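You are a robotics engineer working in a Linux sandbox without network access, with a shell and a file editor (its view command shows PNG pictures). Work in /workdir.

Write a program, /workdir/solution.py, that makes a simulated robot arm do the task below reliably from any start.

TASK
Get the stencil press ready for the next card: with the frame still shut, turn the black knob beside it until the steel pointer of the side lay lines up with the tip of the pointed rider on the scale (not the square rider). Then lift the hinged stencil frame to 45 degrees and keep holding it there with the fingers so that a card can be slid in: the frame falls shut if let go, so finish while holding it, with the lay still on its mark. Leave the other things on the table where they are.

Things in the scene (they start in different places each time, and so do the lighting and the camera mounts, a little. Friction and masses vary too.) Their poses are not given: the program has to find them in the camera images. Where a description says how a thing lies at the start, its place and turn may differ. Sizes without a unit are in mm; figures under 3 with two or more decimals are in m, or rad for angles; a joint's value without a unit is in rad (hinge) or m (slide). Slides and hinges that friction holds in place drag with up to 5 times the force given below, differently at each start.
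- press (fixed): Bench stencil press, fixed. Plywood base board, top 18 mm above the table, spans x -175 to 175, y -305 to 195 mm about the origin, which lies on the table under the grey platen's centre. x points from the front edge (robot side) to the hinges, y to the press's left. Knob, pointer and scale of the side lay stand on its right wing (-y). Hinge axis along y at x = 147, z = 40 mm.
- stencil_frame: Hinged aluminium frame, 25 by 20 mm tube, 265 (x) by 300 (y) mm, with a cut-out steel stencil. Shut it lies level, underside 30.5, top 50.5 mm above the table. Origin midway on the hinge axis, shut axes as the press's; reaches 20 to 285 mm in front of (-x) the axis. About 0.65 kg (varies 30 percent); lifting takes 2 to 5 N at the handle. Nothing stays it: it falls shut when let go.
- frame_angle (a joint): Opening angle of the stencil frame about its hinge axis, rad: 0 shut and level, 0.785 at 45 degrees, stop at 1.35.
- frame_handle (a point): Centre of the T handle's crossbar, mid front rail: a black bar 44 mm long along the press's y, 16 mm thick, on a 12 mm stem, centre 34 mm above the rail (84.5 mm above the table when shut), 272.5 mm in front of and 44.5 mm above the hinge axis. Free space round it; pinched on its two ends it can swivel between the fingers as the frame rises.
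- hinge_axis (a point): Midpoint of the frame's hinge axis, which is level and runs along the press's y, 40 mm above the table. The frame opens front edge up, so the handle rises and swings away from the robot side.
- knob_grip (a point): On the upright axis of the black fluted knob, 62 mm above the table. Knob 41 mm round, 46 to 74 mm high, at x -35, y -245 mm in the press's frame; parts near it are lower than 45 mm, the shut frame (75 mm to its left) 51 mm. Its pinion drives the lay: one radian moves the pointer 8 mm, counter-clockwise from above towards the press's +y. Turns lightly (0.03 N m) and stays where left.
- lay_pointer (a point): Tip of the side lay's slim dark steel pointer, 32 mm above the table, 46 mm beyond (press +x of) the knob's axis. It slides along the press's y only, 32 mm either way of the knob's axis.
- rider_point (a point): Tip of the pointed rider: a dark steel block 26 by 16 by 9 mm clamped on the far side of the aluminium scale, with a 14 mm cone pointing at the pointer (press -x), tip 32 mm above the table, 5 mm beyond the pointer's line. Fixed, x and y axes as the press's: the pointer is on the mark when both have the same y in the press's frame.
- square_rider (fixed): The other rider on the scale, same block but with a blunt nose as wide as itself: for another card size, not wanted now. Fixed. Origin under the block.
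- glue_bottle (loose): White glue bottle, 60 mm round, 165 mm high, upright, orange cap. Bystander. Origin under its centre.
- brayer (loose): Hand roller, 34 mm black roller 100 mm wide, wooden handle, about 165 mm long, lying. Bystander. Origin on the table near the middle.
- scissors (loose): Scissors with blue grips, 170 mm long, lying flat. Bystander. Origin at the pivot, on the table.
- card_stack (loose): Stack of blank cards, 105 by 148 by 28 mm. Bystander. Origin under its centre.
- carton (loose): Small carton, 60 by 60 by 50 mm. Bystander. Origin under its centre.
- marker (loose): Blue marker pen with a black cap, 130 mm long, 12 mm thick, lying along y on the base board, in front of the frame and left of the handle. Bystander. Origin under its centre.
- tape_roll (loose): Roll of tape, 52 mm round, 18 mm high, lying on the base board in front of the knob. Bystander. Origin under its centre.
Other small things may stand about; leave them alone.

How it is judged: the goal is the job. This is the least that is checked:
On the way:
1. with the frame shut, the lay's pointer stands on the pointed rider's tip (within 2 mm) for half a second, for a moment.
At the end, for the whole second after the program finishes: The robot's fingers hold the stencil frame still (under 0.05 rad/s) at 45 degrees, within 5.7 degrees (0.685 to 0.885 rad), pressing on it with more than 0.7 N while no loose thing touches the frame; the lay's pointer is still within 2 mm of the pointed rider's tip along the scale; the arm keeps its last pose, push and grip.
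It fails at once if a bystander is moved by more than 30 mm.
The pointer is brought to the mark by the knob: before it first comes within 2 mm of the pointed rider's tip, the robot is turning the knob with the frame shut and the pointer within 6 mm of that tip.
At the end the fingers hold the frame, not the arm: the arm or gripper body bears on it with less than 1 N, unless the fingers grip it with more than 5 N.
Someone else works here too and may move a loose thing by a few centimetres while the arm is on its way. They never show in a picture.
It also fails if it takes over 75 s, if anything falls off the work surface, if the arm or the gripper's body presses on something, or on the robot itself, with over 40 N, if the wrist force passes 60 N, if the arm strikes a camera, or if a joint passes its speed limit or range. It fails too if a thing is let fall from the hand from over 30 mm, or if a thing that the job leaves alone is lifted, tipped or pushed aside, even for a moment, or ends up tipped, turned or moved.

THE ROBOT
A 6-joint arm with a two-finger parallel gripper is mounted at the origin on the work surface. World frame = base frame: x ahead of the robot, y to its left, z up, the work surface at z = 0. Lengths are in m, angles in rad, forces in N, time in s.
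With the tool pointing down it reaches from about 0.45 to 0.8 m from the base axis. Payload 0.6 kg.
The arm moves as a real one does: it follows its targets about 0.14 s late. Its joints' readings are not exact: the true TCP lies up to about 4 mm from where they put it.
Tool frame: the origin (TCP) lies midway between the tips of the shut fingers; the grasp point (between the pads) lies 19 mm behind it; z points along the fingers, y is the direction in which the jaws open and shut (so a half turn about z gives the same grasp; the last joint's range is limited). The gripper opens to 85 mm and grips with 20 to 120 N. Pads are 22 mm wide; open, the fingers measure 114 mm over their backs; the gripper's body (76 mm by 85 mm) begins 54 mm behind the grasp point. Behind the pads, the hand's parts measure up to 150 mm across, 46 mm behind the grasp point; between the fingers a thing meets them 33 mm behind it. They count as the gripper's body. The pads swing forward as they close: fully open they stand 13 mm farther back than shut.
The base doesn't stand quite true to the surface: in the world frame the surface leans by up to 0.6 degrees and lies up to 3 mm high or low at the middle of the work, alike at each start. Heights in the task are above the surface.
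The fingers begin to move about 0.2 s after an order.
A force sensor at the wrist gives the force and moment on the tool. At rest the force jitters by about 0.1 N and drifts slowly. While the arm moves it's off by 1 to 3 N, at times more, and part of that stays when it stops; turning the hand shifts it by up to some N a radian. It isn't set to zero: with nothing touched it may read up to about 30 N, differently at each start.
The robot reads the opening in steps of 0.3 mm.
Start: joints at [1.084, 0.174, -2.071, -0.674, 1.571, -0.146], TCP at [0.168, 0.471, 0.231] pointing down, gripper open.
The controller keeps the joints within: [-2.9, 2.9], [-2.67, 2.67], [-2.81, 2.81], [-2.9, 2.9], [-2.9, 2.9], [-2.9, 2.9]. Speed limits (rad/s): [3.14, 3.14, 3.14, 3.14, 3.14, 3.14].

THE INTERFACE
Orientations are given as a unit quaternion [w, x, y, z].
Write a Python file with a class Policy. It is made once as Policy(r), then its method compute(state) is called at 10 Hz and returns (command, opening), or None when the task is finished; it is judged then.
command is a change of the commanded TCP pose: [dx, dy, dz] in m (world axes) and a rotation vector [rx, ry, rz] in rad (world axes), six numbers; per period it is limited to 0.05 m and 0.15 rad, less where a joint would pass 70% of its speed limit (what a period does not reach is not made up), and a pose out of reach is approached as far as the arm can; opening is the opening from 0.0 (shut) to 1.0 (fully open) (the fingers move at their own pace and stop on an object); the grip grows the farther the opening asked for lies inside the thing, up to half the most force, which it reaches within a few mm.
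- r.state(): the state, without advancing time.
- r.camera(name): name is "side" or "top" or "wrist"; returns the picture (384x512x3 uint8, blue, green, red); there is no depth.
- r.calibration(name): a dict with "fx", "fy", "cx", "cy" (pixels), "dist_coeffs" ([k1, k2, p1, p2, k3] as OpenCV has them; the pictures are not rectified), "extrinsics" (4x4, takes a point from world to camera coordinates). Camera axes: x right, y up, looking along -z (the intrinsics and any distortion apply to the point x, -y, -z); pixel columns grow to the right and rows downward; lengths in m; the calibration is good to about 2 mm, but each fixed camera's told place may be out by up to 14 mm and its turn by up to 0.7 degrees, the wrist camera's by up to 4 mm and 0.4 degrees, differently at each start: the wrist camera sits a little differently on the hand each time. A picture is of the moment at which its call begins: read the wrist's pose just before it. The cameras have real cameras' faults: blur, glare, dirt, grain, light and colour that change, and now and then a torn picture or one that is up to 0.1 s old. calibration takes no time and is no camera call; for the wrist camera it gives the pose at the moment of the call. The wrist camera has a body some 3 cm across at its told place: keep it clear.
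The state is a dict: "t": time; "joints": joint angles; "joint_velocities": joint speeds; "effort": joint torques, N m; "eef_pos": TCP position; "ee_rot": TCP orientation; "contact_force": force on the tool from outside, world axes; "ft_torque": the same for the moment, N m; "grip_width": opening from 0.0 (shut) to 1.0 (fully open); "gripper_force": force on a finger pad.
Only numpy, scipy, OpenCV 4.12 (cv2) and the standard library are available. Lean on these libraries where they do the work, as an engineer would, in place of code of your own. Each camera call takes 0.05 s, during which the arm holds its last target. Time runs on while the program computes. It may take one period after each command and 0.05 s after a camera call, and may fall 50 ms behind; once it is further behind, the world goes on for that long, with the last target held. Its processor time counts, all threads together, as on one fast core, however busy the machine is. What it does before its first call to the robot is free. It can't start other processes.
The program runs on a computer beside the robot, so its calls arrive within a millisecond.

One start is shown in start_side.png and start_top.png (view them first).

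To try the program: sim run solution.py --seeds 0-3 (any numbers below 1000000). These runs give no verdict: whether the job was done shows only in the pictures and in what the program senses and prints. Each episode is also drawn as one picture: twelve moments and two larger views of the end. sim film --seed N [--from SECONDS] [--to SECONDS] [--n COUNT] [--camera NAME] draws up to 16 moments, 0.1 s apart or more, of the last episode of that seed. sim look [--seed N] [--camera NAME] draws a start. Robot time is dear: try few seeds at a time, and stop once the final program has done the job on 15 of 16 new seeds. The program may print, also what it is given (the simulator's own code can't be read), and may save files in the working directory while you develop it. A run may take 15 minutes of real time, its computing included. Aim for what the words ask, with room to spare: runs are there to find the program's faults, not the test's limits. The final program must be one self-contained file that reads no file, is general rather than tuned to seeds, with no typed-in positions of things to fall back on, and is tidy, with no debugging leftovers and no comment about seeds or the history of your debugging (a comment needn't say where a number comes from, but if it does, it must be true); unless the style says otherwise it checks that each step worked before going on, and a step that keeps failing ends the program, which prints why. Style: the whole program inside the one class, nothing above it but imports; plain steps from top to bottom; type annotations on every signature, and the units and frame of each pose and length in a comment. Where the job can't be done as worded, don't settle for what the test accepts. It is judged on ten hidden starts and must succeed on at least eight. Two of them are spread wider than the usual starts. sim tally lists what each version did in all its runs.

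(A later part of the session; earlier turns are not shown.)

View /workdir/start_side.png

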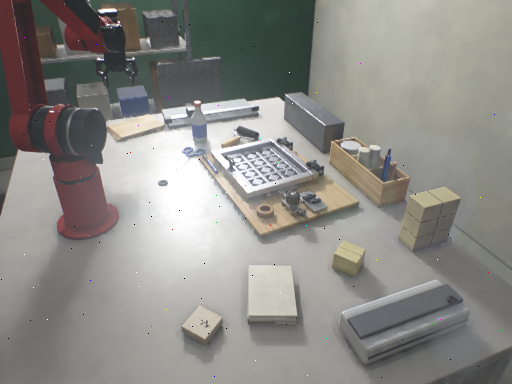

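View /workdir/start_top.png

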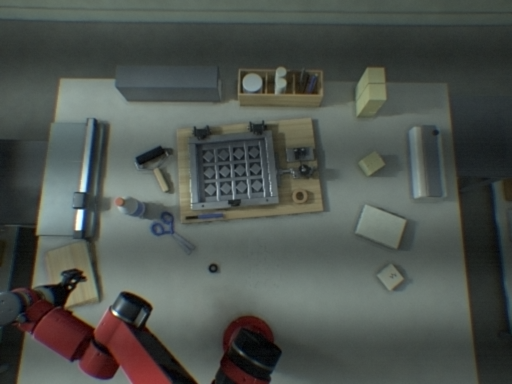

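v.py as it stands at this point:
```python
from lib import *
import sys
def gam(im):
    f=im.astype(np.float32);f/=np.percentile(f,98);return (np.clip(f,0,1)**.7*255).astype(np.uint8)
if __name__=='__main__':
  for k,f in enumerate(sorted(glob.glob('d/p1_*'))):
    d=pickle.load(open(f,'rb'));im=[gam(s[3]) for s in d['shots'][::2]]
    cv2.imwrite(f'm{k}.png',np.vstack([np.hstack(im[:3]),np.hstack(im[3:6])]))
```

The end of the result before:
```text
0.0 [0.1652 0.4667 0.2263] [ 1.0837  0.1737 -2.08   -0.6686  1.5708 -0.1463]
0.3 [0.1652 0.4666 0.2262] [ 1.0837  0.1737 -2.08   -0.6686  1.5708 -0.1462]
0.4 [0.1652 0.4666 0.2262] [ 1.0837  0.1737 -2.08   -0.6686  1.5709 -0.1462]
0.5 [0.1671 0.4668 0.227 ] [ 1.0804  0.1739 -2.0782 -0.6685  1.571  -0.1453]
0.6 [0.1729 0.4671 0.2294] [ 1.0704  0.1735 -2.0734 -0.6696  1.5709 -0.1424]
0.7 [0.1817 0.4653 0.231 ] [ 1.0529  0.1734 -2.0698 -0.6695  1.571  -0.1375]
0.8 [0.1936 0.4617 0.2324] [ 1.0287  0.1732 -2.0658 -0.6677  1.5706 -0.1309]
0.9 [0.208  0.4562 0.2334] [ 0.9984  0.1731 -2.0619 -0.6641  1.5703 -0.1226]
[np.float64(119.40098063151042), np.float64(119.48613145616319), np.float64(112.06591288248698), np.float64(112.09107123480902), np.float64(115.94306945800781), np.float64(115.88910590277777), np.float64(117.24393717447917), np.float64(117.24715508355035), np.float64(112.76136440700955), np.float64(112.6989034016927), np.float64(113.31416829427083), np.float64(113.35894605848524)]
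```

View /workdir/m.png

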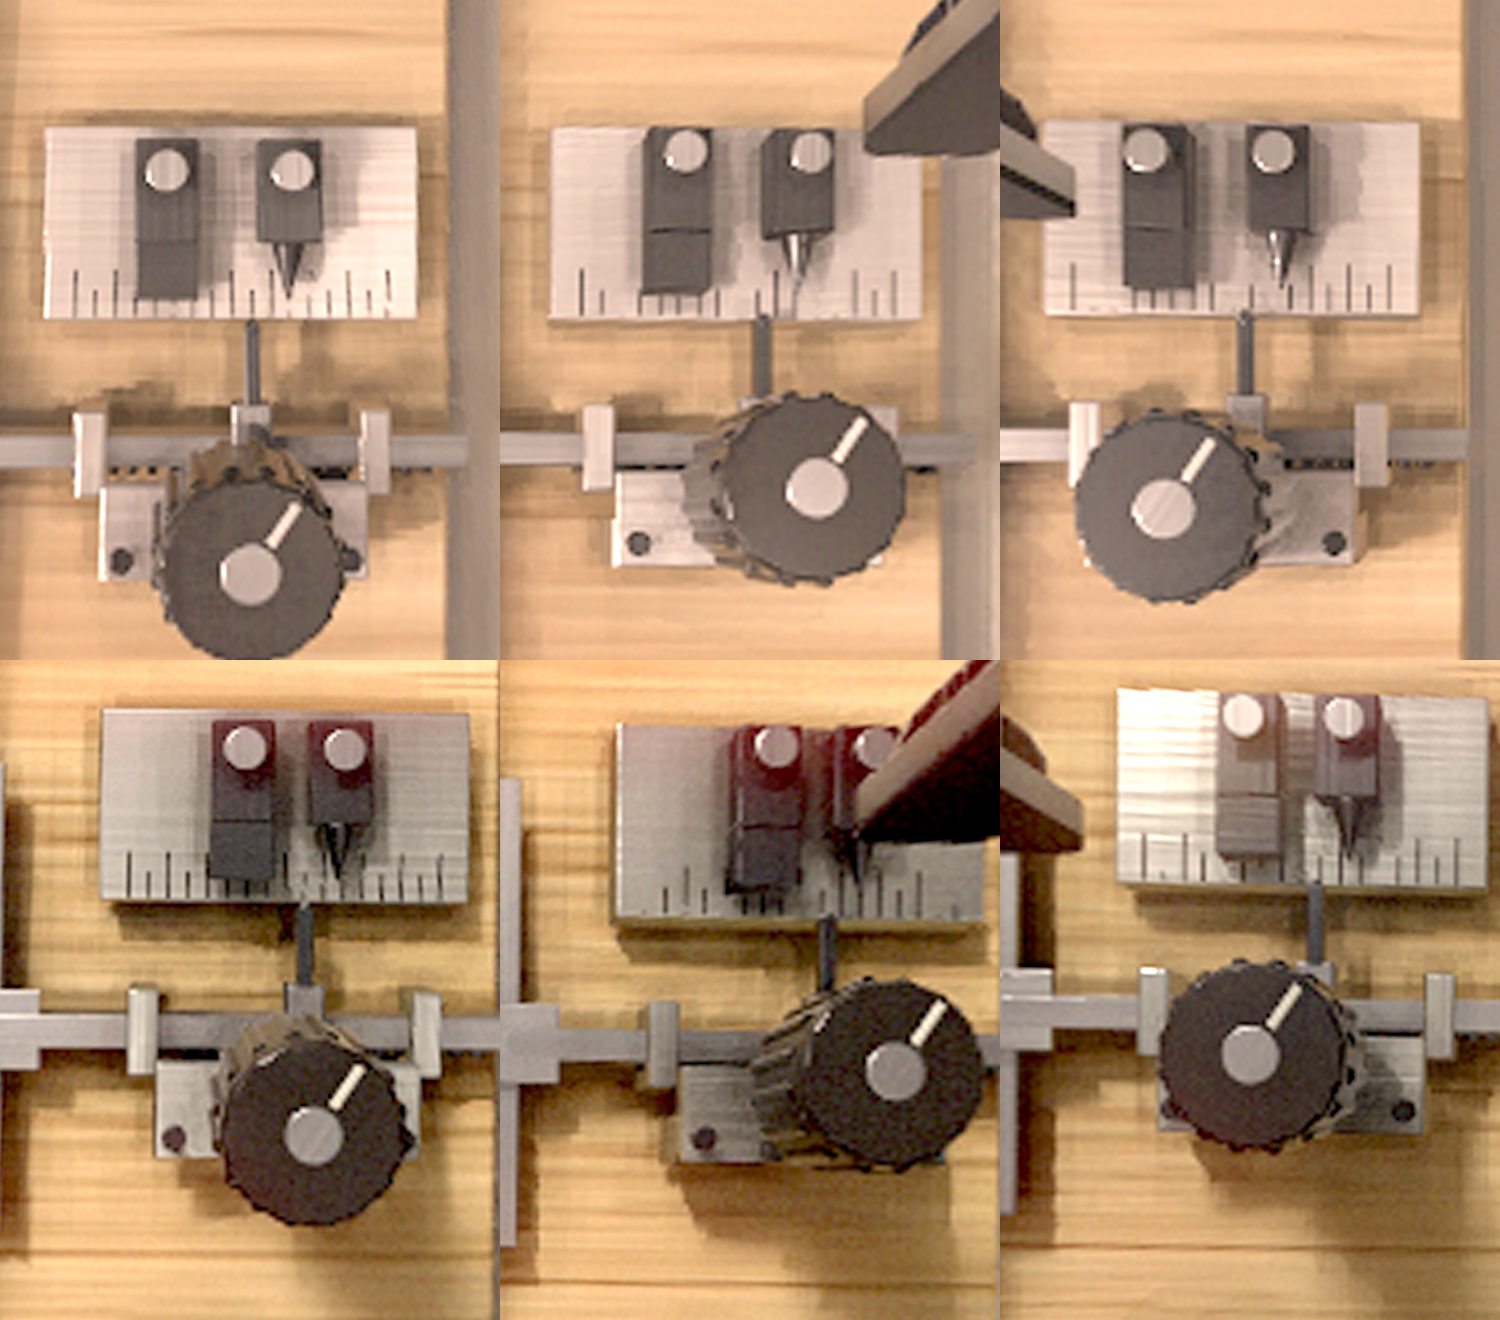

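```bash
cd /workdir; cat > v3.py <<'E'
from v import *
res=.0005
g=np.arange(-50,51)*res;r=np.hypot(*np.meshgrid(g,g))
t=np.where(r<.0062,1,np.where(r<.0195,0,.7)).astype(np.float32);t=cv2.GaussianBlur(t,(0,0),1);m=(r<.024).astype(np.float32)
for k,f in enumerate(sorted(glob.glob('d/p1_*'))):
    d=pickle.load(open(f,'rb'));b=d['b'][1:];a=b[2]
    for s in d['shots'][::2]:
        T=np.eye(4);T[:3,:3]=R.from_quat(s[1]['ee_rot'],scalar_first=True).as_matrix();T[:3,3]=s[1]['eef_pos']
        out=[]
        for z in (.075,.08):
            o=ortho(s[3],s[2],-.035-.06,-.035+.06,-.245-.06,-.245+.06,z,res,b);o=np.log(o.mean(2).astype(np.float32)+10)
            sc=cv2.matchTemplate(o,t,cv2.TM_CCOEFF_NORMED,mask=m);_,v,_,l=cv2.minMaxLoc(np.nan_to_num(sc,posinf=0))
            out+=[v,1000*(.06-(l[1]+50)*res),1000*(.06-(l[0]+50)*res)]
        print(s[0],np.array(out),(np.linalg.inv(T)@np.linalg.inv(s[2]['extrinsics']))[:3,3])
rows=[]
for k,f in enumerate(sorted(glob.glob('d/p1_*'))):
    d=pickle.load(open(f,'rb'));b=d['b'][1:]
    rows.append(np.hstack([gam(ortho(s[3],s[2],-.175,-.065,-.07,.07,.0845,.00025,b)) for s in d['shots'][0:4:2]]))
cv2.imwrite('m.png',np.vstack(rows))
E
python3 v3.py
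```

View /workdir/m.png

```text
mid [ 0.581  -8.5     7.5     0.5806 -8.     11.5   ] [ 0.071  -0.0113 -0.1423]
handle [ 0.2551 31.     28.      0.2547 28.5    33.    ] [ 0.071  -0.0113 -0.1422]
high [ 0.7318 -5.      2.      0.7189 -4.      2.    ] [ 0.071  -0.0113 -0.1423]
knob [ 0.6768 -3.5     1.      0.6665 -1.      1.5   ] [ 0.071  -0.0113 -0.1423]
knob+ [ 0.7025 -3.5     0.5     0.6966 -3.5     2.5   ] [ 0.071  -0.0113 -0.1423]
knob- [ 0.6624 -2.5     1.      0.6649 -2.     -1.    ] [ 0.071  -0.0113 -0.1423]
mid [ 0.5621 10.5    -6.      0.5587 11.     -2.    ] [ 0.071  -0.0113 -0.1423]
handle [  0.2548 -25.5     10.       0.2546 -24.5     16.    ] [ 0.071  -0.0113 -0.1423]
high [  0.7298  14.     -11.5      0.7162  14.5    -11.    ] [ 0.071  -0.0113 -0.1423]
knob [  0.7435  15.     -11.       0.7101  17.     -10.5   ] [ 0.071  -0.0113 -0.1423]
knob+ [  0.6304  10.5    -15.5      0.6193  10.     -12.5   ] [ 0.071  -0.0113 -0.1423]
knob- [  0.6937  19.5    -15.       0.6687  19.     -17.    ] [ 0.071  -0.0113 -0.1423]
```

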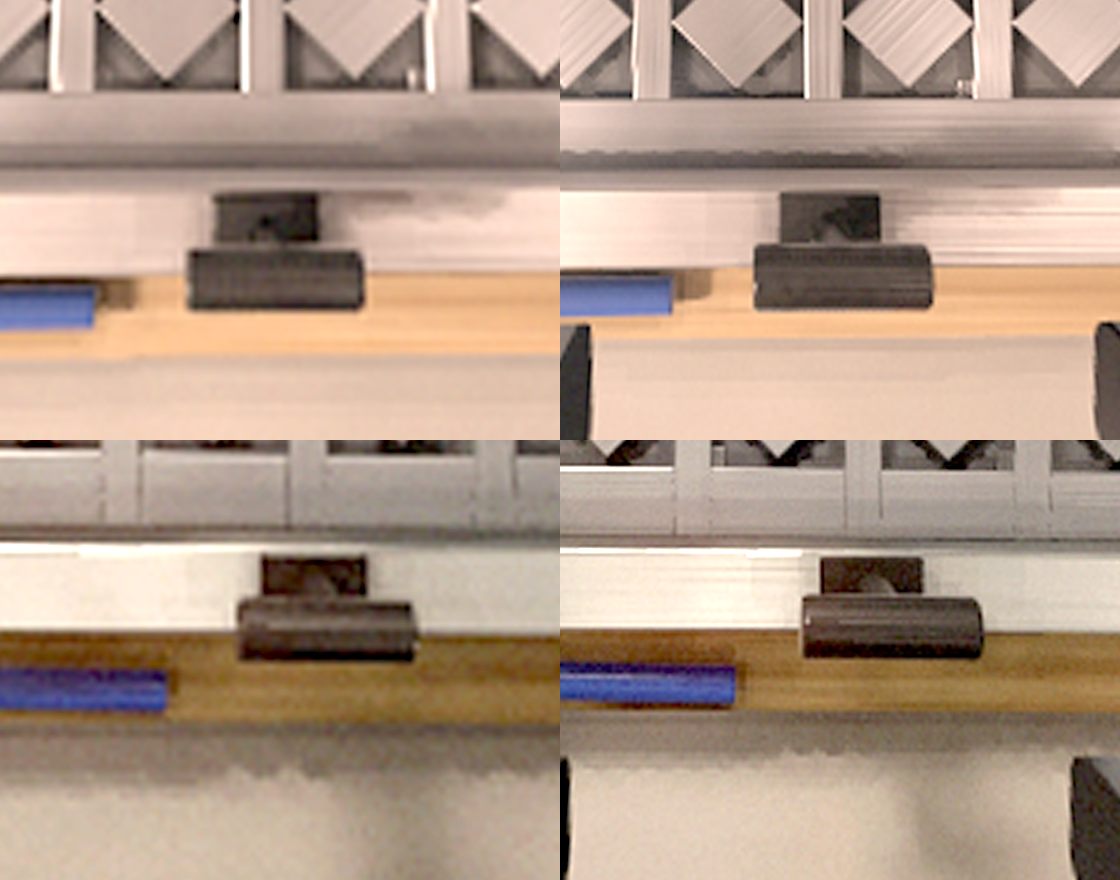

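```bash
cd /workdir; cat > solution.py <<'E'
from collections.abc import Generator

import cv2
import numpy as np
from scipy.spatial.transform import Rotation


class Policy:
    """Set the stencil press's side lay with its knob, then hold its frame open at 45 degrees.

    Lengths are in m, angles in rad, forces in N. "World" is the robot's base frame. "Press" is
    the press's frame: x towards the hinges, y to its left, z up from the table. The hand always
    points down; its yaw is the world heading of the tool's x axis, on which side the camera sits.
    """

    Command = tuple[np.ndarray, float]  # pose change (m and rad, world axes), opening (0 to 1)
    Steps = Generator[Command, None, None]
    Photo = tuple[np.ndarray, dict]  # picture (blue, green, red) and its calibration

    PERIOD = 0.1  # s
    JAW_SPAN = 0.085  # m between the pads when fully open

    # The press: m, press frame, stencil frame shut.
    BOARD_TOP = 0.018
    KNOB_TOP = np.array([-0.035, -0.245, 0.075])  # centre of the knob's bright cap
    KNOB_WIDTH = 0.041
    HANDLE = np.array([-0.1255, 0.0, 0.0845])  # centre of the crossbar
    HANDLE_WIDTH = 0.044
    HINGE = np.array([0.147, 0.0, 0.040])
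    POINTER_TIP = np.array([0.011, -0.245, 0.032])  # at the middle of its travel
    RIDER_TIP = np.array([0.016, -0.245, 0.036])  # middle of the scale, at the blocks' tops
    LAY_PER_RAD = 0.008  # m along press +y per rad of the knob, counter-clockwise

    # TCP heights: m, world z.
    TRAVEL_Z = 0.25
    SURVEY_Z = 0.16
    HOVER_Z = 0.10
    KNOB_GRIP_Z = 0.053
    HANDLE_GRIP_Z = 0.067

    LAY_TOLERANCE = 0.0006  # m along press y
    MAX_TURN = 3.0  # rad of the knob in one grip
    OPEN_ANGLE = np.pi / 4  # rad of the stencil frame
    FORCE_LIMIT = 35.0  # N of contact force at which a guarded move gives up
    PIXEL = 0.0005  # m per pixel of a close plan view

    def __init__(self, r: object) -> None:
        self.robot = r
        self.state: dict = {}
        self.goal = np.zeros(3)  # where the TCP is sent: m, world
        self.yaw = 0.0  # where the hand's yaw is sent: rad, world
        self.opening = 1.0
        self.free_force = np.zeros(3)  # the sensor's reading with nothing touched: N, world
        self.press_origin = np.zeros(3)  # m, world
        self.press_yaw = 0.0  # rad, world
        self.camera_error = np.zeros(3)  # seen minus true place: m, world axes turned by the yaw
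        self.steps = self.job()

    def compute(self, state: dict) -> Command | None:
        self.state = state
        try:
            return next(self.steps, None)
        except RuntimeError as reason:
            print(f"Stopped at {state['t']:.1f} s: {reason}")
            return None

    # ------------------------------------------------------------------ the job

    def job(self) -> Steps:
        yield from self.find_press()
        yield from self.survey_knob()
        yield from self.set_lay()
        yield from self.grip_handle()
        yield from self.lift_frame()

    def find_press(self) -> Steps:
        """Get the press's rough pose from the top camera and bring the hand over the knob."""
        for _ in range(3):
            found = self.locate_board(self.photo("top"))
            yield from self.wait(0.1)
            if found:
                break
        else:
            raise RuntimeError("the top camera does not show the press")
        self.goal = np.array(self.state["eef_pos"])
        tool_x = self.hand_rotation().apply([1.0, 0.0, 0.0])
        self.yaw = float(np.arctan2(tool_x[1], tool_x[0]))
        yield from self.travel(self.above(self.KNOB_TOP, self.TRAVEL_Z), self.press_yaw)

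    def survey_knob(self) -> Steps:
        """Refine the press's pose with the wrist camera, and measure that camera's own error."""
        yield from self.move(self.above(self.KNOB_TOP, self.SURVEY_Z), self.press_yaw)
        photo = self.photo("wrist")
        self.press_yaw += self.edge_skew(photo)
        self.anchor_press(self.locate_knob(photo, 0.05))

        for _ in range(3):
            # The camera's error turns with the hand and the knob does not: two yaws part them.
            hover = self.above(self.KNOB_TOP, self.HOVER_Z)
            yaws = [self.press_yaw - np.pi / 2, self.press_yaw]
            seen = []
            for yaw in yaws:
                yield from self.move(hover, yaw)
                photo = self.photo("wrist")
                seen.append(self.locate_knob(photo, 0.02))
            turns = [self.about_z(yaw)[:2, :2] for yaw in yaws]
            error = np.linalg.solve(turns[1] - turns[0], (seen[1] - seen[0])[:2])
            if np.linalg.norm(error) < 0.012:
                self.camera_error = np.append(error, 0.0)
                self.anchor_press(self.locate_knob(photo, 0.02))
                return
        raise RuntimeError("the wrist camera's views of the knob do not agree")

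    def set_lay(self) -> Steps:
        """Look at the scale, turn the knob by what is missing, and repeat until on the mark."""
        while True:
            gap = yield from self.read_scale()
            print(f"{self.state['t']:.1f} s: pointer to pointed rider {gap * 1000:+.1f} mm")
            if abs(gap) < self.LAY_TOLERANCE:
                return
            if self.state["t"] > 50.0:
                raise RuntimeError("the pointer does not come to the mark")
            turn = float(np.clip(gap / self.LAY_PER_RAD, -self.MAX_TURN, self.MAX_TURN))
            yield from self.turn_knob(turn)

    def read_scale(self) -> Generator[Command, None, float]:
        """The way from the pointer to the pointed rider (m, press y), once two looks agree."""
        gaps: list[float] = []
        for shift in (0.0, -0.02, 0.01, -0.03, 0.02):  # m, press y: other glare, other shadows
            spot = self.KNOB_TOP + [0.0, shift, 0.0]
            yield from self.move(self.above(spot, self.HOVER_Z), self.press_yaw)
            gap = self.measure_gap(self.photo("wrist"))
            if gap is None:
                continue
            for earlier in gaps:
                if abs(gap - earlier) < 0.0008:
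                    return (gap + earlier) / 2
            gaps.append(gap)
        raise RuntimeError("the pointer and the riders cannot be made out")

    def turn_knob(self, turn: float) -> Steps:
        """Grip the knob, turn it counter-clockwise by `turn` (rad), let go and rise."""
        yield from self.grip(self.KNOB_TOP, self.KNOB_GRIP_Z, self.press_yaw - turn / 2,
                             self.KNOB_WIDTH, "knob")
        end_yaw = self.yaw + turn
        start_yaw = self.yaw
        for share in self.ramp(0.5 + abs(turn) / 0.9):
            yield self.step(self.goal + self.give_way(), start_yaw + share * (end_yaw - start_yaw))
        yield from self.wait(0.4)
        yield from self.let_go()

    def grip_handle(self) -> Steps:
        """Find the handle with the wrist camera and pinch its crossbar on both ends."""
        view_z = self.HOVER_Z + self.HANDLE[2] - self.KNOB_TOP[2]  # as far off as the knob was
        yield from self.travel(np.append(self.goal[:2], self.SURVEY_Z), self.press_yaw)
        yield from self.travel(self.above(self.HANDLE, self.SURVEY_Z), self.press_yaw)
        for shift in (0.0, -0.015, 0.015):  # m, press y
            spot = self.HANDLE + [0.0, shift, 0.0]
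            yield from self.move(self.above(spot, view_z), self.press_yaw)
            handle = self.locate_handle(self.photo("wrist"))
            if handle is not None:
                break
        else:
            raise RuntimeError("the wrist camera does not show the handle")
        yield from self.grip(handle, self.HANDLE_GRIP_Z, self.press_yaw, self.HANDLE_WIDTH, "handle")

    def lift_frame(self) -> Steps:
        """Carry the handle along its arc about the hinge; it swivels between the pads."""
        lever = self.about_z(self.press_yaw) @ (self.HANDLE - self.HINGE)  # m, world axes
        axis = self.about_z(self.press_yaw)[:, 1]
        centre = self.goal - lever  # of the TCP's arc: m, world
        for share in self.ramp(5.0):
            spoke = Rotation.from_rotvec(share * self.OPEN_ANGLE * axis).apply(lever)
            along = np.cross(axis, spoke) / np.linalg.norm(spoke)
            give = self.give_way()
            centre += give - along * (give @ along)
            yield self.step(centre + spoke, self.yaw)
            if not self.holds(self.HANDLE_WIDTH):
                raise RuntimeError("the handle slipped out of the fingers")
        yield from self.wait(1.0)

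        spoke = self.state["eef_pos"] - centre
        angle = np.arctan2(np.cross(lever, spoke) @ axis, lever @ spoke)
        if not self.holds(self.HANDLE_WIDTH) or abs(angle - self.OPEN_ANGLE) > 0.05:
            raise RuntimeError("the frame is not held at 45 degrees")
        print(f"{self.state['t']:.1f} s: holding the frame at {np.degrees(angle):.1f} degrees")

    # ------------------------------------------------------------------ the hand

    def grip(self, point: np.ndarray, z: float, yaw: float, width: float, name: str) -> Steps:
        """Close on a thing `width` wide (m) at `point` (m, press), with the TCP at world `z`."""
        for _ in range(2):
            yield from self.move(self.above(point, self.HOVER_Z), yaw)
            self.free_force = np.array(self.state["contact_force"])
            yield from self.move(self.above(point, z), yaw, guarded=True)
            self.opening = (width - 0.008) / self.JAW_SPAN
            for _ in range(12):
                yield self.step(self.goal + self.give_way(), yaw)
            if self.holds(width):
                return
            yield from self.let_go()
        raise RuntimeError(f"the fingers do not get hold of the {name}")

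    def holds(self, width: float) -> bool:
        """Whether the fingers press on something `width` wide (m)."""
        gap = self.state["grip_width"] * self.JAW_SPAN
        return abs(gap - width) < 0.005 and self.state["gripper_force"] > 5.0

    def let_go(self) -> Steps:
        self.opening = 1.0
        for _ in range(20):
            yield from self.wait(self.PERIOD)
            if self.state["grip_width"] > 0.8:
                yield from self.travel(np.append(self.goal[:2], self.HOVER_Z), self.yaw)
                return
        raise RuntimeError("the fingers do not open")

    def contact(self) -> np.ndarray:
        """The force on the hand (N, world); too much of it ends the job."""
        force = self.state["contact_force"] - self.free_force
        if np.linalg.norm(force) > self.FORCE_LIMIT:
            raise RuntimeError(f"the hand meets a force of {np.linalg.norm(force):.0f} N")
        return force

    def give_way(self) -> np.ndarray:
        """A small shift (m, world) that yields to the force beyond the sensor's own error."""
        force = self.contact()
        return 0.00003 * (force - np.clip(force, -3.0, 3.0))

    # ------------------------------------------------------------------ the arm

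    def move(self, target: np.ndarray, yaw: float, guarded: bool = False) -> Steps:
        """Travel to `target` (m, world) and `yaw`, come to rest and trim off what is left over."""
        yield from self.travel(target, yaw, guarded)
        for _ in range(4):
            yield from self.wait(0.4)
            shift = self.goal - self.state["eef_pos"]
            wanted = Rotation.from_euler("xz", [np.pi, self.yaw])
            twist = (wanted * self.hand_rotation().inv()).as_rotvec()
            if np.linalg.norm(shift) < 0.0008 and np.linalg.norm(twist) < 0.004:
                return
            if guarded and np.linalg.norm(self.contact()) > 10.0:
                break
            yield np.concatenate([shift, twist]), self.opening
        raise RuntimeError(f"the hand does not reach {np.round(target, 3)}")

    def travel(self, target: np.ndarray, yaw: float, guarded: bool = False) -> Steps:
        """Go smoothly to `target` (m, world) and `yaw`, on a path that bends round the base."""
        start, end = (np.array([np.hypot(p[0], p[1]), np.arctan2(p[1], p[0]), p[2], heading])
                      for p, heading in ((self.goal, self.yaw), (target, yaw)))
        speed = 0.05 if guarded else 0.22  # m/s on average
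        seconds = max(np.linalg.norm(target - self.goal) / speed, abs(yaw - self.yaw) / 0.9)
        for share in self.ramp(seconds + 0.2):
            radius, bearing, z, heading = start + share * (end - start)
            if guarded and np.linalg.norm(self.contact()) > 10.0:
                raise RuntimeError("the fingers touch something on their way down")
            yield self.step(np.array([radius * np.cos(bearing), radius * np.sin(bearing), z]), heading)

    def wait(self, seconds: float) -> Steps:
        for _ in range(round(seconds / self.PERIOD)):
            yield np.zeros(6), self.opening

    def step(self, target: np.ndarray, yaw: float) -> Command:
        """The command that shifts the goal to `target` (m, world) and `yaw` in one period."""
        change = np.concatenate([target - self.goal, [0.0, 0.0, yaw - self.yaw]])
        self.goal, self.yaw = target, yaw
        return change, self.opening

    def ramp(self, seconds: float) -> np.ndarray:
        """Shares rising smoothly to 1, one for each period."""
        u = np.linspace(0.0, 1.0, int(np.ceil(seconds / self.PERIOD)) + 1)[1:]
        return u * u * (3 - 2 * u)

    def hand_rotation(self) -> Rotation:
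        return Rotation.from_quat(self.state["ee_rot"], scalar_first=True)

    # ------------------------------------------------------------------ frames

    @staticmethod
    def about_z(angle: float) -> np.ndarray:
        return Rotation.from_euler("z", angle).as_matrix()

    def to_world(self, points: np.ndarray) -> np.ndarray:
        """Press frame to world frame (m)."""
        return points @ self.about_z(self.press_yaw).T + self.press_origin

    def above(self, point: np.ndarray, z: float) -> np.ndarray:
        """The place (m, world) at height `z` on the plumb line through `point` (m, press)."""
        return np.append(self.to_world(point)[:2], z)

    def anchor_press(self, knob_top: np.ndarray) -> None:
        """Shift the press so that its knob stands at `knob_top` (m, world)."""
        self.press_origin = knob_top - self.about_z(self.press_yaw) @ self.KNOB_TOP

    # ------------------------------------------------------------------ the cameras

    def photo(self, camera: str) -> Photo:
        """The median of three pictures, against grain and torn ones. The arm must be at rest."""
        calibration = self.robot.calibration(camera)
        a, b, c = (self.robot.camera(camera) for _ in range(3))
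        return np.maximum(np.minimum(a, b), np.minimum(np.maximum(a, b), c)), calibration

    @staticmethod
    def grid(half_x: float, half_y: float, pixel: float) -> tuple[np.ndarray, np.ndarray]:
        """x (down the rows) and y (along the columns) of a plan's pixels: m from its middle."""
        rows, columns = round(half_x / pixel), round(half_y / pixel)
        x, y = np.mgrid[-rows:rows + 1, -columns:columns + 1] * pixel
        return x, y

    def plan(self, photo: Photo, centre: np.ndarray, half_x: float, half_y: float,
             pixel: float = PIXEL) -> np.ndarray:
        """The photo's log brightness, rectified onto the level plane round `centre` (m, press)."""
        picture, lens = photo
        x, y = self.grid(half_x, half_y, pixel)
        points = self.to_world(centre + np.dstack([x, y, np.zeros_like(x)]))
        points += self.about_z(self.yaw) @ self.camera_error
        extrinsics = np.asarray(lens["extrinsics"])
        rays = (points @ extrinsics[:3, :3].T + extrinsics[:3, 3]) * [1.0, -1.0, -1.0]
        matrix = np.array([[lens["fx"], 0, lens["cx"]], [0, lens["fy"], lens["cy"]], [0, 0, 1]])
        pixels, _ = cv2.projectPoints(rays.reshape(-1, 3), np.zeros(3), np.zeros(3), matrix,
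                                      np.asarray(lens["dist_coeffs"], float))
        view = cv2.remap(picture, pixels.reshape(*x.shape, 2).astype(np.float32), None,
                         cv2.INTER_CUBIC, borderMode=cv2.BORDER_REPLICATE).astype(np.float32)
        return np.log(view + np.float32(0.1 * view.mean() + 1.0))

    @staticmethod
    def match(view: np.ndarray, drawing: np.ndarray) -> np.ndarray:
        """How well a drawing's edges fit the view (-1 to 1), for each place where it lies inside."""
        def slopes(image: np.ndarray) -> np.ndarray:
            smooth = cv2.GaussianBlur(image.astype(np.float32), (0, 0), 1.5)
            return np.dstack([cv2.Sobel(smooth, cv2.CV_32F, *order) for order in ((1, 0), (0, 1))])

        # Faint and strong edges are evened out, so that glare and shade weigh little.
        seen = slopes(view)
        strength = np.linalg.norm(seen, axis=2, keepdims=True)
        return cv2.matchTemplate(seen / (strength + strength.mean() + 1e-6), slopes(drawing),
                                 cv2.TM_CCORR_NORMED)

    def peak(self, fit: np.ndarray, pixel: float = PIXEL) -> tuple[float, np.ndarray]:
        """The best fit and its place (m from the view's middle, press axes), between pixels."""
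        row, column = np.unravel_index(np.argmax(fit), fit.shape)
        place = np.zeros(3)
        for axis, (line, i) in enumerate(((fit[:, column], row), (fit[row], column))):
            place[axis] = i - (len(line) - 1) / 2
            if 0 < i < len(line) - 1:
                before, top, after = line[i - 1:i + 2]
                place[axis] += 0.5 * (after - before) / max(2 * top - before - after, 1e-9)
        return float(fit[row, column]), place * pixel

    def locate_board(self, photo: Photo) -> bool:
        """Set the press's pose by the wood that shows round the grey frame; False if none does."""
        pixel = 0.004
        middle = np.array([0.6, 0.0, self.BOARD_TOP])  # of the arm's reach: m, world
        view = self.plan(photo, middle, 0.44, 0.58, pixel)
        yellow = view[..., 1:].mean(axis=2) - view[..., 0]
        board_centre = np.array([0.0, -0.055, self.BOARD_TOP])  # m, press
        u, v = self.grid(0.28, 0.34, pixel)
        fits = []
        for yaw in np.radians(np.arange(-36.0, 36.1, 1.5)):
            x, y = np.cos(yaw) * u + np.sin(yaw) * v, np.cos(yaw) * v - np.sin(yaw) * u
            frame = (abs(x - 0.004) < 0.137) & (abs(y + board_centre[1]) < 0.154)
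            wood = (abs(x) < 0.175) & (abs(y) < 0.25) & ~frame
            near = (abs(x) < 0.205) & (abs(y) < 0.28)
            drawing = np.where(near, wood - wood[near].mean(), 0.0).astype(np.float32)
            fit = cv2.matchTemplate(yellow, drawing, cv2.TM_CCOEFF_NORMED)
            fits.append((*self.peak(fit, pixel), yaw))
        score, place, yaw = max(fits, key=lambda fit: fit[0])
        if score < 0.35:
            return False
        self.press_origin = middle + place - self.about_z(yaw) @ board_centre
        self.press_yaw = float(yaw)
        return True

    def edge_skew(self, photo: Photo) -> float:
        """The angle (rad) by which the press's straight edges are turned from its present yaw."""
        centre = np.array([0.03, -0.18, 0.035])  # right wing and frame rail: m, press
        view = self.plan(photo, centre, 0.13, 0.13, 0.001).mean(axis=2)
        size = view.shape[0]
        angles = np.arange(-6.0, 6.01, 0.1)  # degrees
        sharpness = []
        for angle in angles:
            turn = cv2.getRotationMatrix2D(((size - 1) / 2, (size - 1) / 2), -angle, 1.0)
            level = cv2.warpAffine(view, turn, (size, size), flags=cv2.INTER_CUBIC)[15:-15, 15:-15]
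            profiles = (cv2.GaussianBlur(level.mean(axis=axis), (0, 0), 1.0) for axis in (0, 1))
            sharpness.append(sum(np.sum(np.diff(p.ravel()) ** 2) for p in profiles))
        return float(np.radians(angles[np.argmax(sharpness)]))

    def locate_knob(self, photo: Photo, reach: float) -> np.ndarray:
        """The knob's top (m, world), looked for within `reach` (m) of where it is expected."""
        radius = np.hypot(*self.grid(0.024, 0.024, self.PIXEL))
        drawing = np.select([radius < 0.0062, radius < 0.0198], [1.0, 0.0], 0.4)
        view = self.plan(photo, self.KNOB_TOP, 0.024 + reach, 0.024 + reach).mean(axis=2)
        score, place = self.peak(self.match(view, drawing))
        if score < 0.25:
            raise RuntimeError("the wrist camera does not show the knob")
        return self.to_world(self.KNOB_TOP + place)

    def locate_handle(self, photo: Photo) -> np.ndarray | None:
        """The crossbar's centre (m, press), or None if it does not show."""
        x, y = self.grid(0.012, 0.027, self.PIXEL)
        bar = (abs(x) < 0.008) & (abs(y) < self.HANDLE_WIDTH / 2)
        foot = (x > 0) & (abs(y) < 0.0125)
        view = self.plan(photo, self.HANDLE, 0.022, 0.037)[..., 2]
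        score, place = self.peak(self.match(view, ~(bar | foot)))
        return self.HANDLE + place if score > 0.35 else None

    def measure_gap(self, photo: Photo) -> float | None:
        """The pointed rider's y less the pointer's (m, press), or None if either is in doubt."""
        # The pointer's shank, dark against the wood in red light.
        x, y = self.grid(0.007, 0.005, self.PIXEL)
        view = self.plan(photo, self.POINTER_TIP - [0.011, 0.0, 0.0], 0.007, 0.041)[..., 2]
        pointer_score, pointer = self.peak(self.match(view, abs(y) > 0.0018))

        # Both riders: the same block and bright screw, behind a cone or a blunt nose.
        x, y = self.grid(0.024, 0.011, self.PIXEL)
        x = x + 0.02  # from the tip
        block = (x > 0.014) & (x < 0.04) & (abs(y) < 0.008) & (np.hypot(x - 0.032, y) > 0.005)
        cone = (x <= 0.014) & (abs(y) < x * 0.27)
        nose = (x <= 0.014) & (x > 0.0) & (abs(y) < 0.008)
        view = self.plan(photo, self.RIDER_TIP + [0.02, 0.0, 0.0], 0.03, 0.052).mean(axis=2)
        pointed, square = self.match(view, ~(block | cone)), self.match(view, ~(block | nose))

        # The best pair of places that do not overlap, which must beat the same pair swapped.
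        columns = np.arange(pointed.shape[1])
        pairs = (pointed[:, :, None] + square[:, None, :]).max(axis=0)
        pairs[abs(columns[:, None] - columns) * self.PIXEL < 0.015] = -2.0
        i, j = np.unravel_index(np.argmax(pairs), pairs.shape)
        margin = pairs[i, j] - pairs[j, i]
        rider_score, rider = self.peak(np.where(abs(columns - i) <= 3, pointed, -1.0))
        if pointer_score < 0.5 or rider_score < 0.3 or margin < 0.05:
            return None
        return float(rider[1] - pointer[1])
E
cat > off.py <<'E'
from v import *
import solution,time
class P(solution.Policy):
    def peak(s,*a):
        o=super().peak(*a);s.pk.append(o);return o
for k,f in enumerate(sorted(glob.glob('d/p1_*'))):
    d=pickle.load(open(f,'rb'));p=P(None);p.pk=[]
    t=time.process_time();p.locate_board((d['top'][0][0],d['top'][1]));print(p.press_origin,p.press_yaw,d['b'],time.process_time()-t)
    S={s[0]:(s[3],s[2]) for s in d['shots']}
    for _ in range(2):
        t=time.process_time();p.press_yaw+=p.edge_skew(S['high']);print('yaw',p.press_yaw,time.process_time()-t)
    p.pk=[]
    for n in ('high','knob+','knob-','knob'): p.anchor_press(p.locate_knob(S[n],.05));print(n,p.pk[-1])
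    print(p.locate_handle(S['handle']),p.pk[-1])
    for n in ('high','knob','knob+','knob-'):
        p.anchor_press(p.locate_knob(S[n],.05));print(n,p.measure_gap(S[n]),p.pk[-2:])
E
python3 off.py
```

```text
[0.5942 0.0396 0.    ] -0.1832595714594046 (0.6347206234931946, np.float64(0.5940229539020682), np.float64(0.03807901991601749), np.float64(-0.1832595714594046)) 0.15680642099999997
yaw -0.18849555921538794 0.114645004
yaw -0.186750229963394 0.12333250699999998
high (0.4759182333946228, array([-0.0043,  0.0003,  0.    ]))
knob+ (0.4763125479221344, array([ 0.0014, -0.0017,  0.    ]))
knob- (0.4413427710533142, array([0.0008, 0.0015, 0.    ]))
knob (0.44338881969451904, array([-0.001 , -0.0004,  0.    ]))
[-0.1314 -0.0023  0.0845] (0.6317200660705566, array([-0.0059, -0.0023,  0.    ]))
high -0.0086701842173934 [(0.8827793002128601, array([ 0.    , -0.0045,  0.    ])), (0.6634523272514343, array([-0.0011, -0.0132,  0.    ]))]
knob -0.00868735393881798 [(0.8819156885147095, array([ 0.    , -0.0044,  0.    ])), (0.6601690053939819, array([-0.0018, -0.0131,  0.    ]))]
knob+ -0.009242384105920792 [(0.8371196389198303, array([ 0.    , -0.0055,  0.    ])), (0.42601361870765686, array([ 0.0006, -0.0148,  0.    ]))]
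knob- None [(0.8697354197502136, array([ 0.    , -0.0031,  0.    ])), (0.4054778218269348, array([0.0008, 0.0193, 0.    ]))]
[0.5701 0.0788 0.    ] -0.15707963267948966 (0.6821282505989075, np.float64(0.5686038955772128), np.float64(0.07832285873273259), np.float64(-0.15707963267948966)) 0.12482108800000002
yaw -0.16755160819145598 0.0981776769999998
yaw -0.16929693744345067 0.09744627800000005
high (0.4381660521030426, array([ 0.0158, -0.0121,  0.    ]))
knob+ (0.3570239245891571, array([-0.0031, -0.0049,  0.    ]))
knob- (0.45750993490219116, array([0.0085, 0.0012, 0.    ]))
knob (0.43415161967277527, array([-0.0043,  0.0037,  0.    ]))
[-0.1301 -0.0032  0.0845] (0.5073596239089966, array([-0.0046, -0.0032,  0.    ]))
high None [(0.44112107157707214, array([ 0.    , -0.0053,  0.    ])), (0.4622737169265747, array([-0.0002,  0.0117,  0.    ]))]
knob None [(0.37343597412109375, array([ 0.    , -0.0054,  0.    ])), (0.4886261820793152, array([-0.0013, -0.0124,  0.    ]))]
knob+ None [(0.5891311764717102, array([ 0.    , -0.0063,  0.    ])), (0.20458237826824188, array([ 0.0016, -0.0146,  0.    ]))]
knob- None [(0.28081563115119934, array([0.    , 0.0005, 0.    ])), (0.3174402415752411, array([0.0023, 0.0122, 0.    ]))]
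```

```bash
cd /workdir; python3 - <<'E'
s=open('solution.py').read()
i=s.index('    def measure_gap')
s=s[:i]+'''    def measure_gap(self, photo: Photo) -> float | None:
        """The pointed rider's y less the pointer's (m, press), or None if either is in doubt."""
        pointer, rider = self.locate_pointer(photo), self.locate_rider(photo)
        return None if pointer is None or rider is None else rider - pointer

    def locate_pointer(self, photo: Photo) -> float | None:
        """The pointer's y (m, press): its shank is a dark line on the wood in red light."""
        shank = self.POINTER_TIP - [0.011, 0.0, 0.0]
        profile = self.plan(photo, shank, 0.007, 0.040)[..., 2].mean(axis=0)
        y = self.grid(0.0, 0.004, self.PIXEL)[1][0]
        slope = np.gradient(profile)
        edge = np.exp(-((y - 0.0019) / 0.0008) ** 2)
        rise, fall = np.correlate(slope, edge), -np.correlate(slope, edge[::-1])
        line = np.sqrt(rise.clip(0) * fall.clip(0))
        score, place = self.peak(line[None])
        rival = line[abs(np.arange(len(line)) - np.argmax(line)) * self.PIXEL > 0.003].max()
        return float(shank[1] + place[1]) if score > max(1.5 * rival, 0.1) else None

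    def locate_rider(self, photo: Photo) -> float | None:
        """The pointed rider's y (m, press): of the two blocks, the one with no blunt nose."""
        x, y = self.grid(0.015, 0.011, self.PIXEL)  # from the block's centre
        block = (x < 0.013) & (abs(y) < 0.008) & (np.hypot(x - 0.005, y) > 0.005)  # bright screw
        centre = self.RIDER_TIP + [0.027, 0.0, 0.0]
        fit = self.match(self.plan(photo, centre, 0.023, 0.051).mean(axis=2), ~block)
        offsets = (np.arange(fit.shape[1]) - (fit.shape[1] - 1) / 2) * self.PIXEL
        riders = []
        for _ in range(2):
            score, place = self.peak(fit)
            if score < 0.25:
                return None
            fit[:, abs(offsets - place[1]) < 0.015] = -1.0
            # Beside a cone the bright scale shows; a blunt nose is as dark as its block.
            view = self.plan(photo, centre + place - [0.013, 0.0, 0.0], 0.015, 0.011).mean(axis=2)
            beside = (x > -0.012) & (x < -0.003) & (abs(y) > 0.0035) & (abs(y) < 0.0065)
            behind = (x > 0.003) & (x < 0.010) & (abs(y) < 0.006)
            riders.append((view[beside].mean() - view[behind].mean(), centre[1] + place[1]))
        square, pointed = sorted(riders)
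        return float(pointed[1]) if pointed[0] - square[0] > 0.15 else None
'''
s=s.replace('''            raise RuntimeError("the wrist camera does not show the handle")
        yield from self.grip(handle, self''','''            raise RuntimeError("the wrist camera does not show the handle")

        # The line from knob to handle gives the press's yaw as the arm's own motion has it.
        knob = self.to_world(self.KNOB_TOP)
        seen, drawn = handle - knob, self.HANDLE - self.KNOB_TOP
        hand_yaw = self.press_yaw
        self.press_yaw = float(np.arctan2(seen[1], seen[0]) - np.arctan2(drawn[1], drawn[0]))
        self.anchor_press(self.HANDLE, handle)
        yield from self.grip(self.HANDLE, self''')
s=s.replace("self.HANDLE_GRIP_Z, self.press_yaw, self.HANDLE_WIDTH","self.HANDLE_GRIP_Z, hand_yaw, self.HANDLE_WIDTH")
s=s.replace('''    def anchor_press(self, knob_top: np.ndarray) -> None:
        """Shift the press so that its knob stands at `knob_top` (m, world)."""
        self.press_origin = knob_top - self.about_z(self.press_yaw) @ self.KNOB_TOP''','''    def anchor_press(self, point: np.ndarray, place: np.ndarray) -> None:
        """Shift the press so that its `point` (m, press) lies at `place` (m, world)."""
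        self.press_origin = place - self.about_z(self.press_yaw) @ point''')
s=s.replace("self.anchor_press(self.locate_knob","self.anchor_press(self.KNOB_TOP, self.locate_knob")
s=s.replace('"""The crossbar\'s centre (m, press)','"""The crossbar\'s centre (m, world)')
s=s.replace("return self.HANDLE + place if score","return self.to_world(self.HANDLE + place) if score")
s=s.replace("0.022, 0.037)","0.026, 0.041)")
open('solution.py','w').write(s)
E
sed -i 's/anchor_press(p.loc/anchor_press(p.KNOB_TOP,p.loc/g; s/p.pk\[-2:\]/p.pk[-3:]/' off.py; python3 off.py | grep -v yaw
cat > dev_tail.py <<'E'

import pickle, time
_Base = Policy
class Policy(_Base):
    def __init__(s, r):
        super().__init__(r); s.log=[]; s.shots=[]; s.tag=time.time()
    def photo(s, c):
        p=super().photo(c)
        s.shots.append(dict(cam=c,t=s.state['t'],photo=p,origin=s.press_origin.copy(),pyaw=s.press_yaw,yaw=s.yaw,err=s.camera_error.copy(),goal=s.goal.copy()))
        return p
    def compute(s, st):
        o=super().compute(st)
        s.log.append(dict(st,goal=s.goal.copy(),yaw=s.yaw,op=s.opening,f=st['contact_force']-s.free_force))
        if o is None:
            print('cam err',np.round(s.camera_error*1000,1),'press',np.round(s.press_origin,3),round(s.press_yaw,3))
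            for c in ('side','wrist'): s.photo(c)
            pickle.dump(dict(log=s.log,shots=s.shots),open(f'/workdir/d/r_{s.tag:.3f}.pkl','wb'))
        return o
E
cat > touch_tail.py <<'E'
    def touch(s,pt,z0):
        yield from s.move(s.above(pt,z0),s.press_yaw)
        s.opening=0.0
        yield from s.wait(1.2)
        f0=np.array(s.state['contact_force'])
        for i in range(80):
            if s.state['contact_force'][2]-f0[2]>3: break
            yield s.step(s.goal-[0,0,.0005],s.yaw)
        print('touch',s.state['eef_pos'][2],s.goal[2],s.state['contact_force']-f0)
        yield from s.wait(.5)
        print('rest',s.state['eef_pos'][2],s.goal[2],s.state['contact_force']-f0)
        s.opening=1.0
        yield from s.travel(s.above(pt,.13),s.yaw)
    def job(s):
        yield from s.find_press()
        yield from s.survey_knob()
        yield from s.touch(s.KNOB_TOP,.09)
        yield from s.touch(s.HANDLE,.108)
        yield from s.travel(s.above(s.KNOB_TOP,.13),s.yaw)
        print((yield from s.read_scale()))
E
cat solution.py dev_tail.py touch_tail.py > touch.py; sim run touch.py --seeds 2-3
```

```text
[0.5942 0.0396 0.    ] -0.1832595714594046 (0.6347206234931946, np.float64(0.5940229539020682), np.float64(0.03807901991601749), np.float64(-0.1832595714594046)) 0.1605861019999999
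high (0.4759182333946228, array([-0.0043,  0.0003,  0.    ]))
knob+ (0.4763125479221344, array([ 0.0014, -0.0017,  0.    ]))
knob- (0.4413427710533142, array([0.0008, 0.0015, 0.    ]))
knob (0.44338881969451904, array([-0.001 , -0.0004,  0.    ]))
[0.4617 0.0619 0.0845] (0.6267826557159424, array([-0.0059, -0.0023,  0.    ]))
high -0.008810432543298385 [(0.4365289224578692, array([ 0.    , -0.0044,  0.    ])), (0.7988666892051697, array([-0.001 ,  0.0172,  0.    ])), (0.7730581760406494, array([-0.001 , -0.0132,  0.    ]))]
knob -0.008715259209461645 [(0.4925972241932153, array([ 0.    , -0.0045,  0.    ])), (0.7868315577507019, array([-0.0018,  0.0171,  0.    ])), (0.758751630783081, array([-0.0017, -0.0132,  0.    ]))]
knob+ -0.009234437496059678 [(0.4564139116202352, array([ 0.    , -0.0053,  0.    ])), (0.6431543231010437, array([0.0006, 0.0163, 0.    ])), (0.5058702826499939, array([ 0.0007, -0.0146,  0.    ]))]
knob- -0.008624828897606934 [(0.6150312859116547, array([ 0.    , -0.0029,  0.    ])), (0.7231355309486389, array([ 0.0006, -0.0116,  0.    ])), (0.5445929765701294, array([0.0007, 0.0194, 0.    ]))]
[0.5701 0.0788 0.    ] -0.15707963267948966 (0.6821282505989075, np.float64(0.5686038955772128), np.float64(0.07832285873273259), np.float64(-0.15707963267948966)) 0.12608593899999998
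high (0.4381660521030426, array([ 0.0158, -0.0121,  0.    ]))
knob+ (0.3570239245891571, array([-0.0031, -0.0049,  0.    ]))
knob- (0.45750993490219116, array([0.0085, 0.0012, 0.    ]))
knob (0.43415161967277527, array([-0.0043,  0.0037,  0.    ]))
[0.456  0.0829 0.0845] (0.4994325637817383, array([-0.0046, -0.0032,  0.    ]))
high None [(0.27853093085977587, array([ 0.    , -0.0049,  0.    ])), (0.6762788891792297, array([0.0001, 0.0117, 0.    ])), (0.6759492754936218, array([ 0.0001, -0.0123,  0.    ]))]
knob None [(0.39367000009246206, array([ 0.   , -0.005,  0.   ])), (0.6442165374755859, array([-0.001 ,  0.0113,  0.    ])), (0.6017337441444397, array([-0.001 , -0.0126,  0.    ]))]
knob+ 0.0159264846116679 [(0.2972340851665165, array([ 0.    , -0.0065,  0.    ])), (0.5240573287010193, array([0.0017, 0.0094, 0.    ])), (0.26267310976982117, array([ 0.0014, -0.0146,  0.    ]))]
knob- None [(0.09215268641251874, array([ 0.   , -0.003,  0.   ])), (0.4757920801639557, array([0.0021, 0.0122, 0.    ])), (0.42448538541793823, array([ 0.0011, -0.0118,  0.    ]))]
seed 2: ran (30.75 s, 0.25 s of it while the program computed)
  peaks (forces smoothed over 0.04 s; joint_speed as a share of its limit): {'wrist_N': 13.58, 'joint_speed': 0.37}
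  printed:
    touch 0.07118939007963321 0.06999999999999998 [-3.64787813  2.41794319  5.31981249]
    rest 0.07108877501255831 0.06999999999999998 [-7.10079044  4.62573794 10.83613166]
    touch 0.09150987063483934 0.09049999999999998 [-3.03213306  0.22001032  4.74046528]
    rest 0.09138304872341328 0.09049999999999998 [-7.32301602  0.7145615  10.94869289]
    0.018861424756074316
    cam err [-0.7  0.7  0. ] press [ 0.564 -0.016  0.   ] -0.164
seed 3: ran (30.02 s, 0.23 s of it while the program computed)
  peaks (forces smoothed over 0.04 s; joint_speed as a share of its limit): {'wrist_N': 13.34, 'joint_speed': 0.38}
  printed:
    touch 0.07223679434566507 0.07099999999999998 [-3.72537404  1.2470233   5.24416011]
    rest 0.0721795080080635 0.07099999999999998 [-7.6016401   2.73655447 10.42346605]
    touch 0.09251268289354338 0.09149999999999998 [-1.97230698 -0.17099512  3.14154027]
    rest 0.09239583848526817 0.09149999999999998 [-6.12251713 -0.62481716  9.56606024]
    0.013260372414062915
    cam err [1.2 1.4 0. ] press [0.554 0.105 0.   ] 0.017
seed 2 drawn, picture: /workdir/pics/film_5_2.png
seed 3 drawn, picture: /workdir/pics/film_5_3.png
2 run
```

```bash
cd /workdir; cat > sets.py <<'E'
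from v import *
import solution
def views():
    out=[]
    for f in sorted(glob.glob('d/p1_*')):
        d=pickle.load(open(f,'rb'));S={s[0]:(s[3],s[2]) for s in d['shots']}
        for n in ('high','knob','knob-'):
            p=solution.Policy(None);p.locate_board((d['top'][0][0],d['top'][1]));p.press_yaw+=p.edge_skew(S['high'])
            p.anchor_press(p.KNOB_TOP,p.locate_knob(S[n],.05));out.append((f[-8:-4]+n,p,S[n]))
    for f in sorted(glob.glob('d/r_*')):
        d=pickle.load(open(f,'rb'))
        for s in d['shots']:
            if s['cam']=='wrist' and abs(s['goal'][2]-.1)<.002 and s['err'].any() and abs(s['yaw']-s['pyaw'])<.01:
                p=solution.Policy(None);p.press_origin=s['origin'];p.press_yaw=s['pyaw'];p.yaw=s['yaw'];p.camera_error=s['err']
                out.append((f[-10:-4]+' %.0f'%s['t'],p,s['photo']))
    return out
def tile(p,ph,label):
    v=np.exp(p.plan(ph,np.array([.02,-.245,.034]),.042,.05,.00033))[::-1,::-1];v-=v.min()*.7
    v=gam(v).copy();cv2.putText(v,label,(3,250),0,.45,(0,0,255),1);return v
def sheet(T,n=5,name='m.png'):
    T=T+[T[0]*0]*(-len(T)%n);cv2.imwrite(name,np.vstack([np.hstack(T[i:i+n]) for i in range(0,len(T),n)]))
if __name__=='__main__':
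    sheet([tile(p,ph,n) for n,p,ph in views()])
E
python3 sets.py
```

View /workdir/m.png

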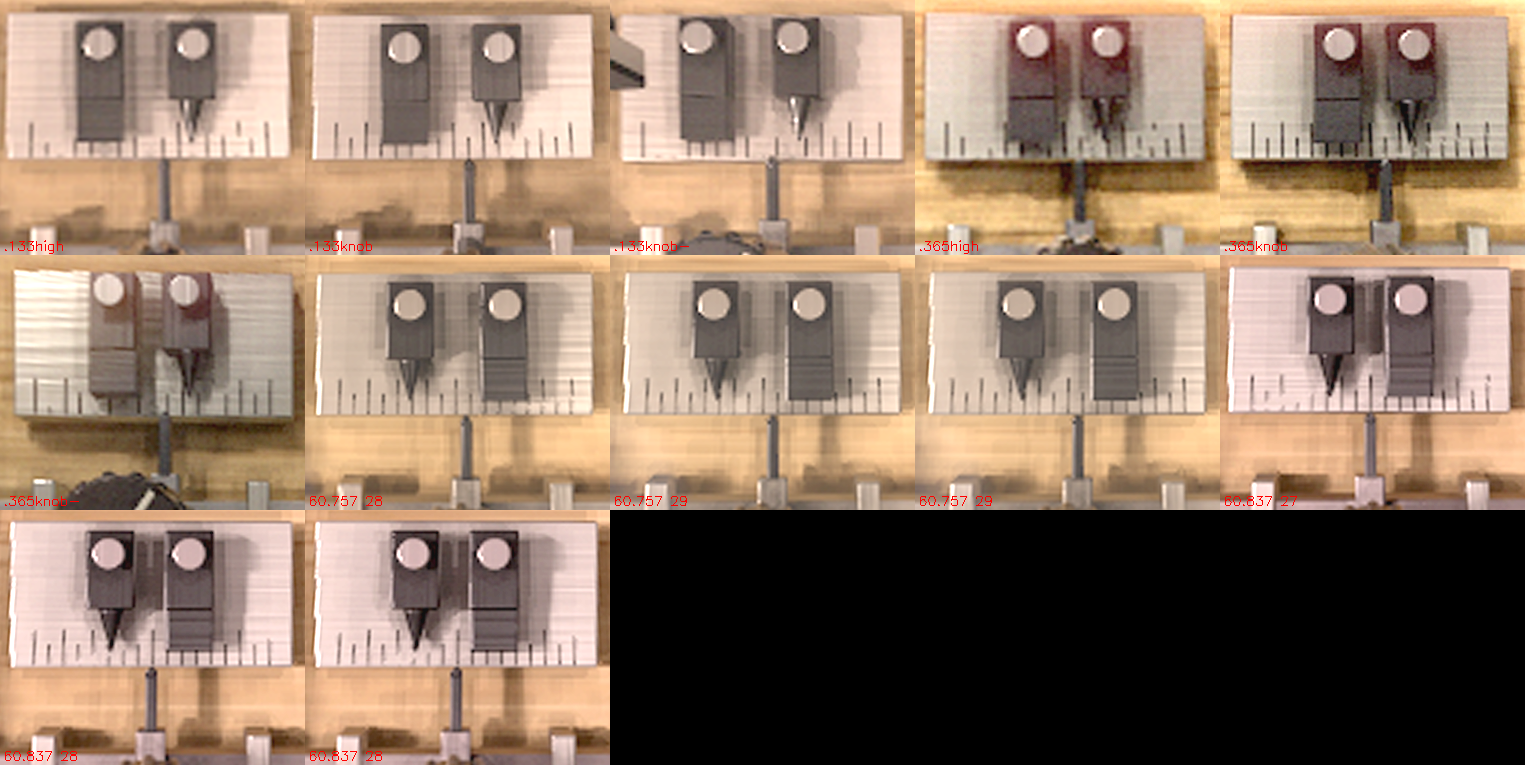

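```bash
cd /workdir; python3 - <<'E'
s=open('solution.py').read()
i=s.index('            # Beside a cone the bright')
s=s[:i]+'''            riders.append((self.pointedness(photo, centre + place), centre[1] + place[1]))
        square, pointed = sorted(riders)
        return float(pointed[1]) if pointed[0] - square[0] > 0.2 else None

    def pointedness(self, photo: Photo, block: np.ndarray) -> float:
        """High if a cone stands before the `block` (m, press), low if a blunt nose does."""
        x, y = self.grid(0.011, 0.011, self.PIXEL)  # from the middle of the nose
        view = self.plan(photo, block - [0.02, 0.0, 0.0], 0.011, 0.011).mean(axis=2)
        core = (x > -0.002) & (x < 0.005) & (abs(y) < 0.0012)
        corners = (x > -0.005) & (x < 0.002) & (abs(y) > 0.0038) & (abs(y) < 0.0068)
        around = (x < 0.002) & ((x < -0.008) | (abs(y) > 0.009))
        # The corners are like the core on a blunt nose, and like the scale around on a cone.
        core, corners, around = (np.median(view[part]) for part in (core, corners, around))
        return float(abs(corners - core) - abs(around - corners))
'''
s=s.replace('''        profile = self.plan(photo, shank, 0.007, 0.040)[..., 2].mean(axis=0)
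''','''        blue, _, red = self.plan(photo, shank, 0.007, 0.040).mean(axis=0).T
        profile = red + (red - blue)
''').replace("its shank is a dark line on the wood in red light.","its shank is darker and bluer than the wood, shaded or not.")
open('solution.py','w').write(s)
E
cat > off2.py <<'E'
from sets import *
import sys
def trace(fn,*a):
    L={}
    def tr(fr,ev,arg):
        if fr.f_code.co_name!=fn.__name__: return None
        def loc(fr,ev,arg):
            if ev=='return': L.update(fr.f_locals)
            return loc
        return loc
    sys.settrace(tr);o=fn(*a);sys.settrace(None);return o,L
if __name__=='__main__':
  for n,p,ph in views():
    a,A=trace(p.locate_pointer,ph);b,B=trace(p.locate_rider,ph)
    print(n,'ptr %.2f rival %.2f'%(A['score'],A['rival']),'blk %.2f'%B['score'],np.array(sorted(r[0] for r in B['riders'])),None if None in (a,b) else 'p %.2f r %.2f gap %.2f'%((a+.245)*1e3,(b+.245)*1e3,(b-a)*1e3))
E
python3 off2.py
```

```text
.133high ptr 0.78 rival 0.06 blk 0.78 [-0.7815  0.4749] p -4.08 r -13.05 gap -8.97
.133knob ptr 0.76 rival 0.05 blk 0.76 [-0.7779  0.54  ] p -4.19 r -13.04 gap -8.85
.133knob- ptr 0.90 rival 0.13 blk 0.55 [-0.7334 -0.1878] p -2.83 r -11.43 gap -8.60
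.365high ptr 0.90 rival 0.08 blk 0.68 [-0.5222 -0.1997] p -4.63 r 11.52 gap 16.16
.365knob ptr 1.18 rival 0.13 blk 0.60 [-0.26    0.1373] p -4.92 r -12.76 gap -7.85
.365knob- ptr 0.80 rival 0.09 blk 0.43 [-0.3162 -0.1154] p -3.41 r -11.94 gap -8.53
60.757 28 ptr 0.85 rival 0.08 blk 0.75 [-0.6027  0.3187] p -3.19 r 15.46 gap 18.65
60.757 29 ptr 1.06 rival 0.14 blk 0.74 [-0.5754  0.6779] p -3.46 r 15.30 gap 18.76
60.757 29 ptr 1.04 rival 0.13 blk 0.73 [-0.5523  0.6976] p -3.47 r 15.34 gap 18.81
60.837 27 ptr 0.96 rival 0.08 blk 0.68 [-0.8239  1.1769] p 0.53 r 13.42 gap 12.89
60.837 28 ptr 1.11 rival 0.09 blk 0.63 [-0.88    0.3718] p 0.47 r 13.75 gap 13.27
60.837 28 ptr 1.11 rival 0.09 blk 0.64 [-0.8666  0.4725] p 0.47 r 13.79 gap 13.32
```

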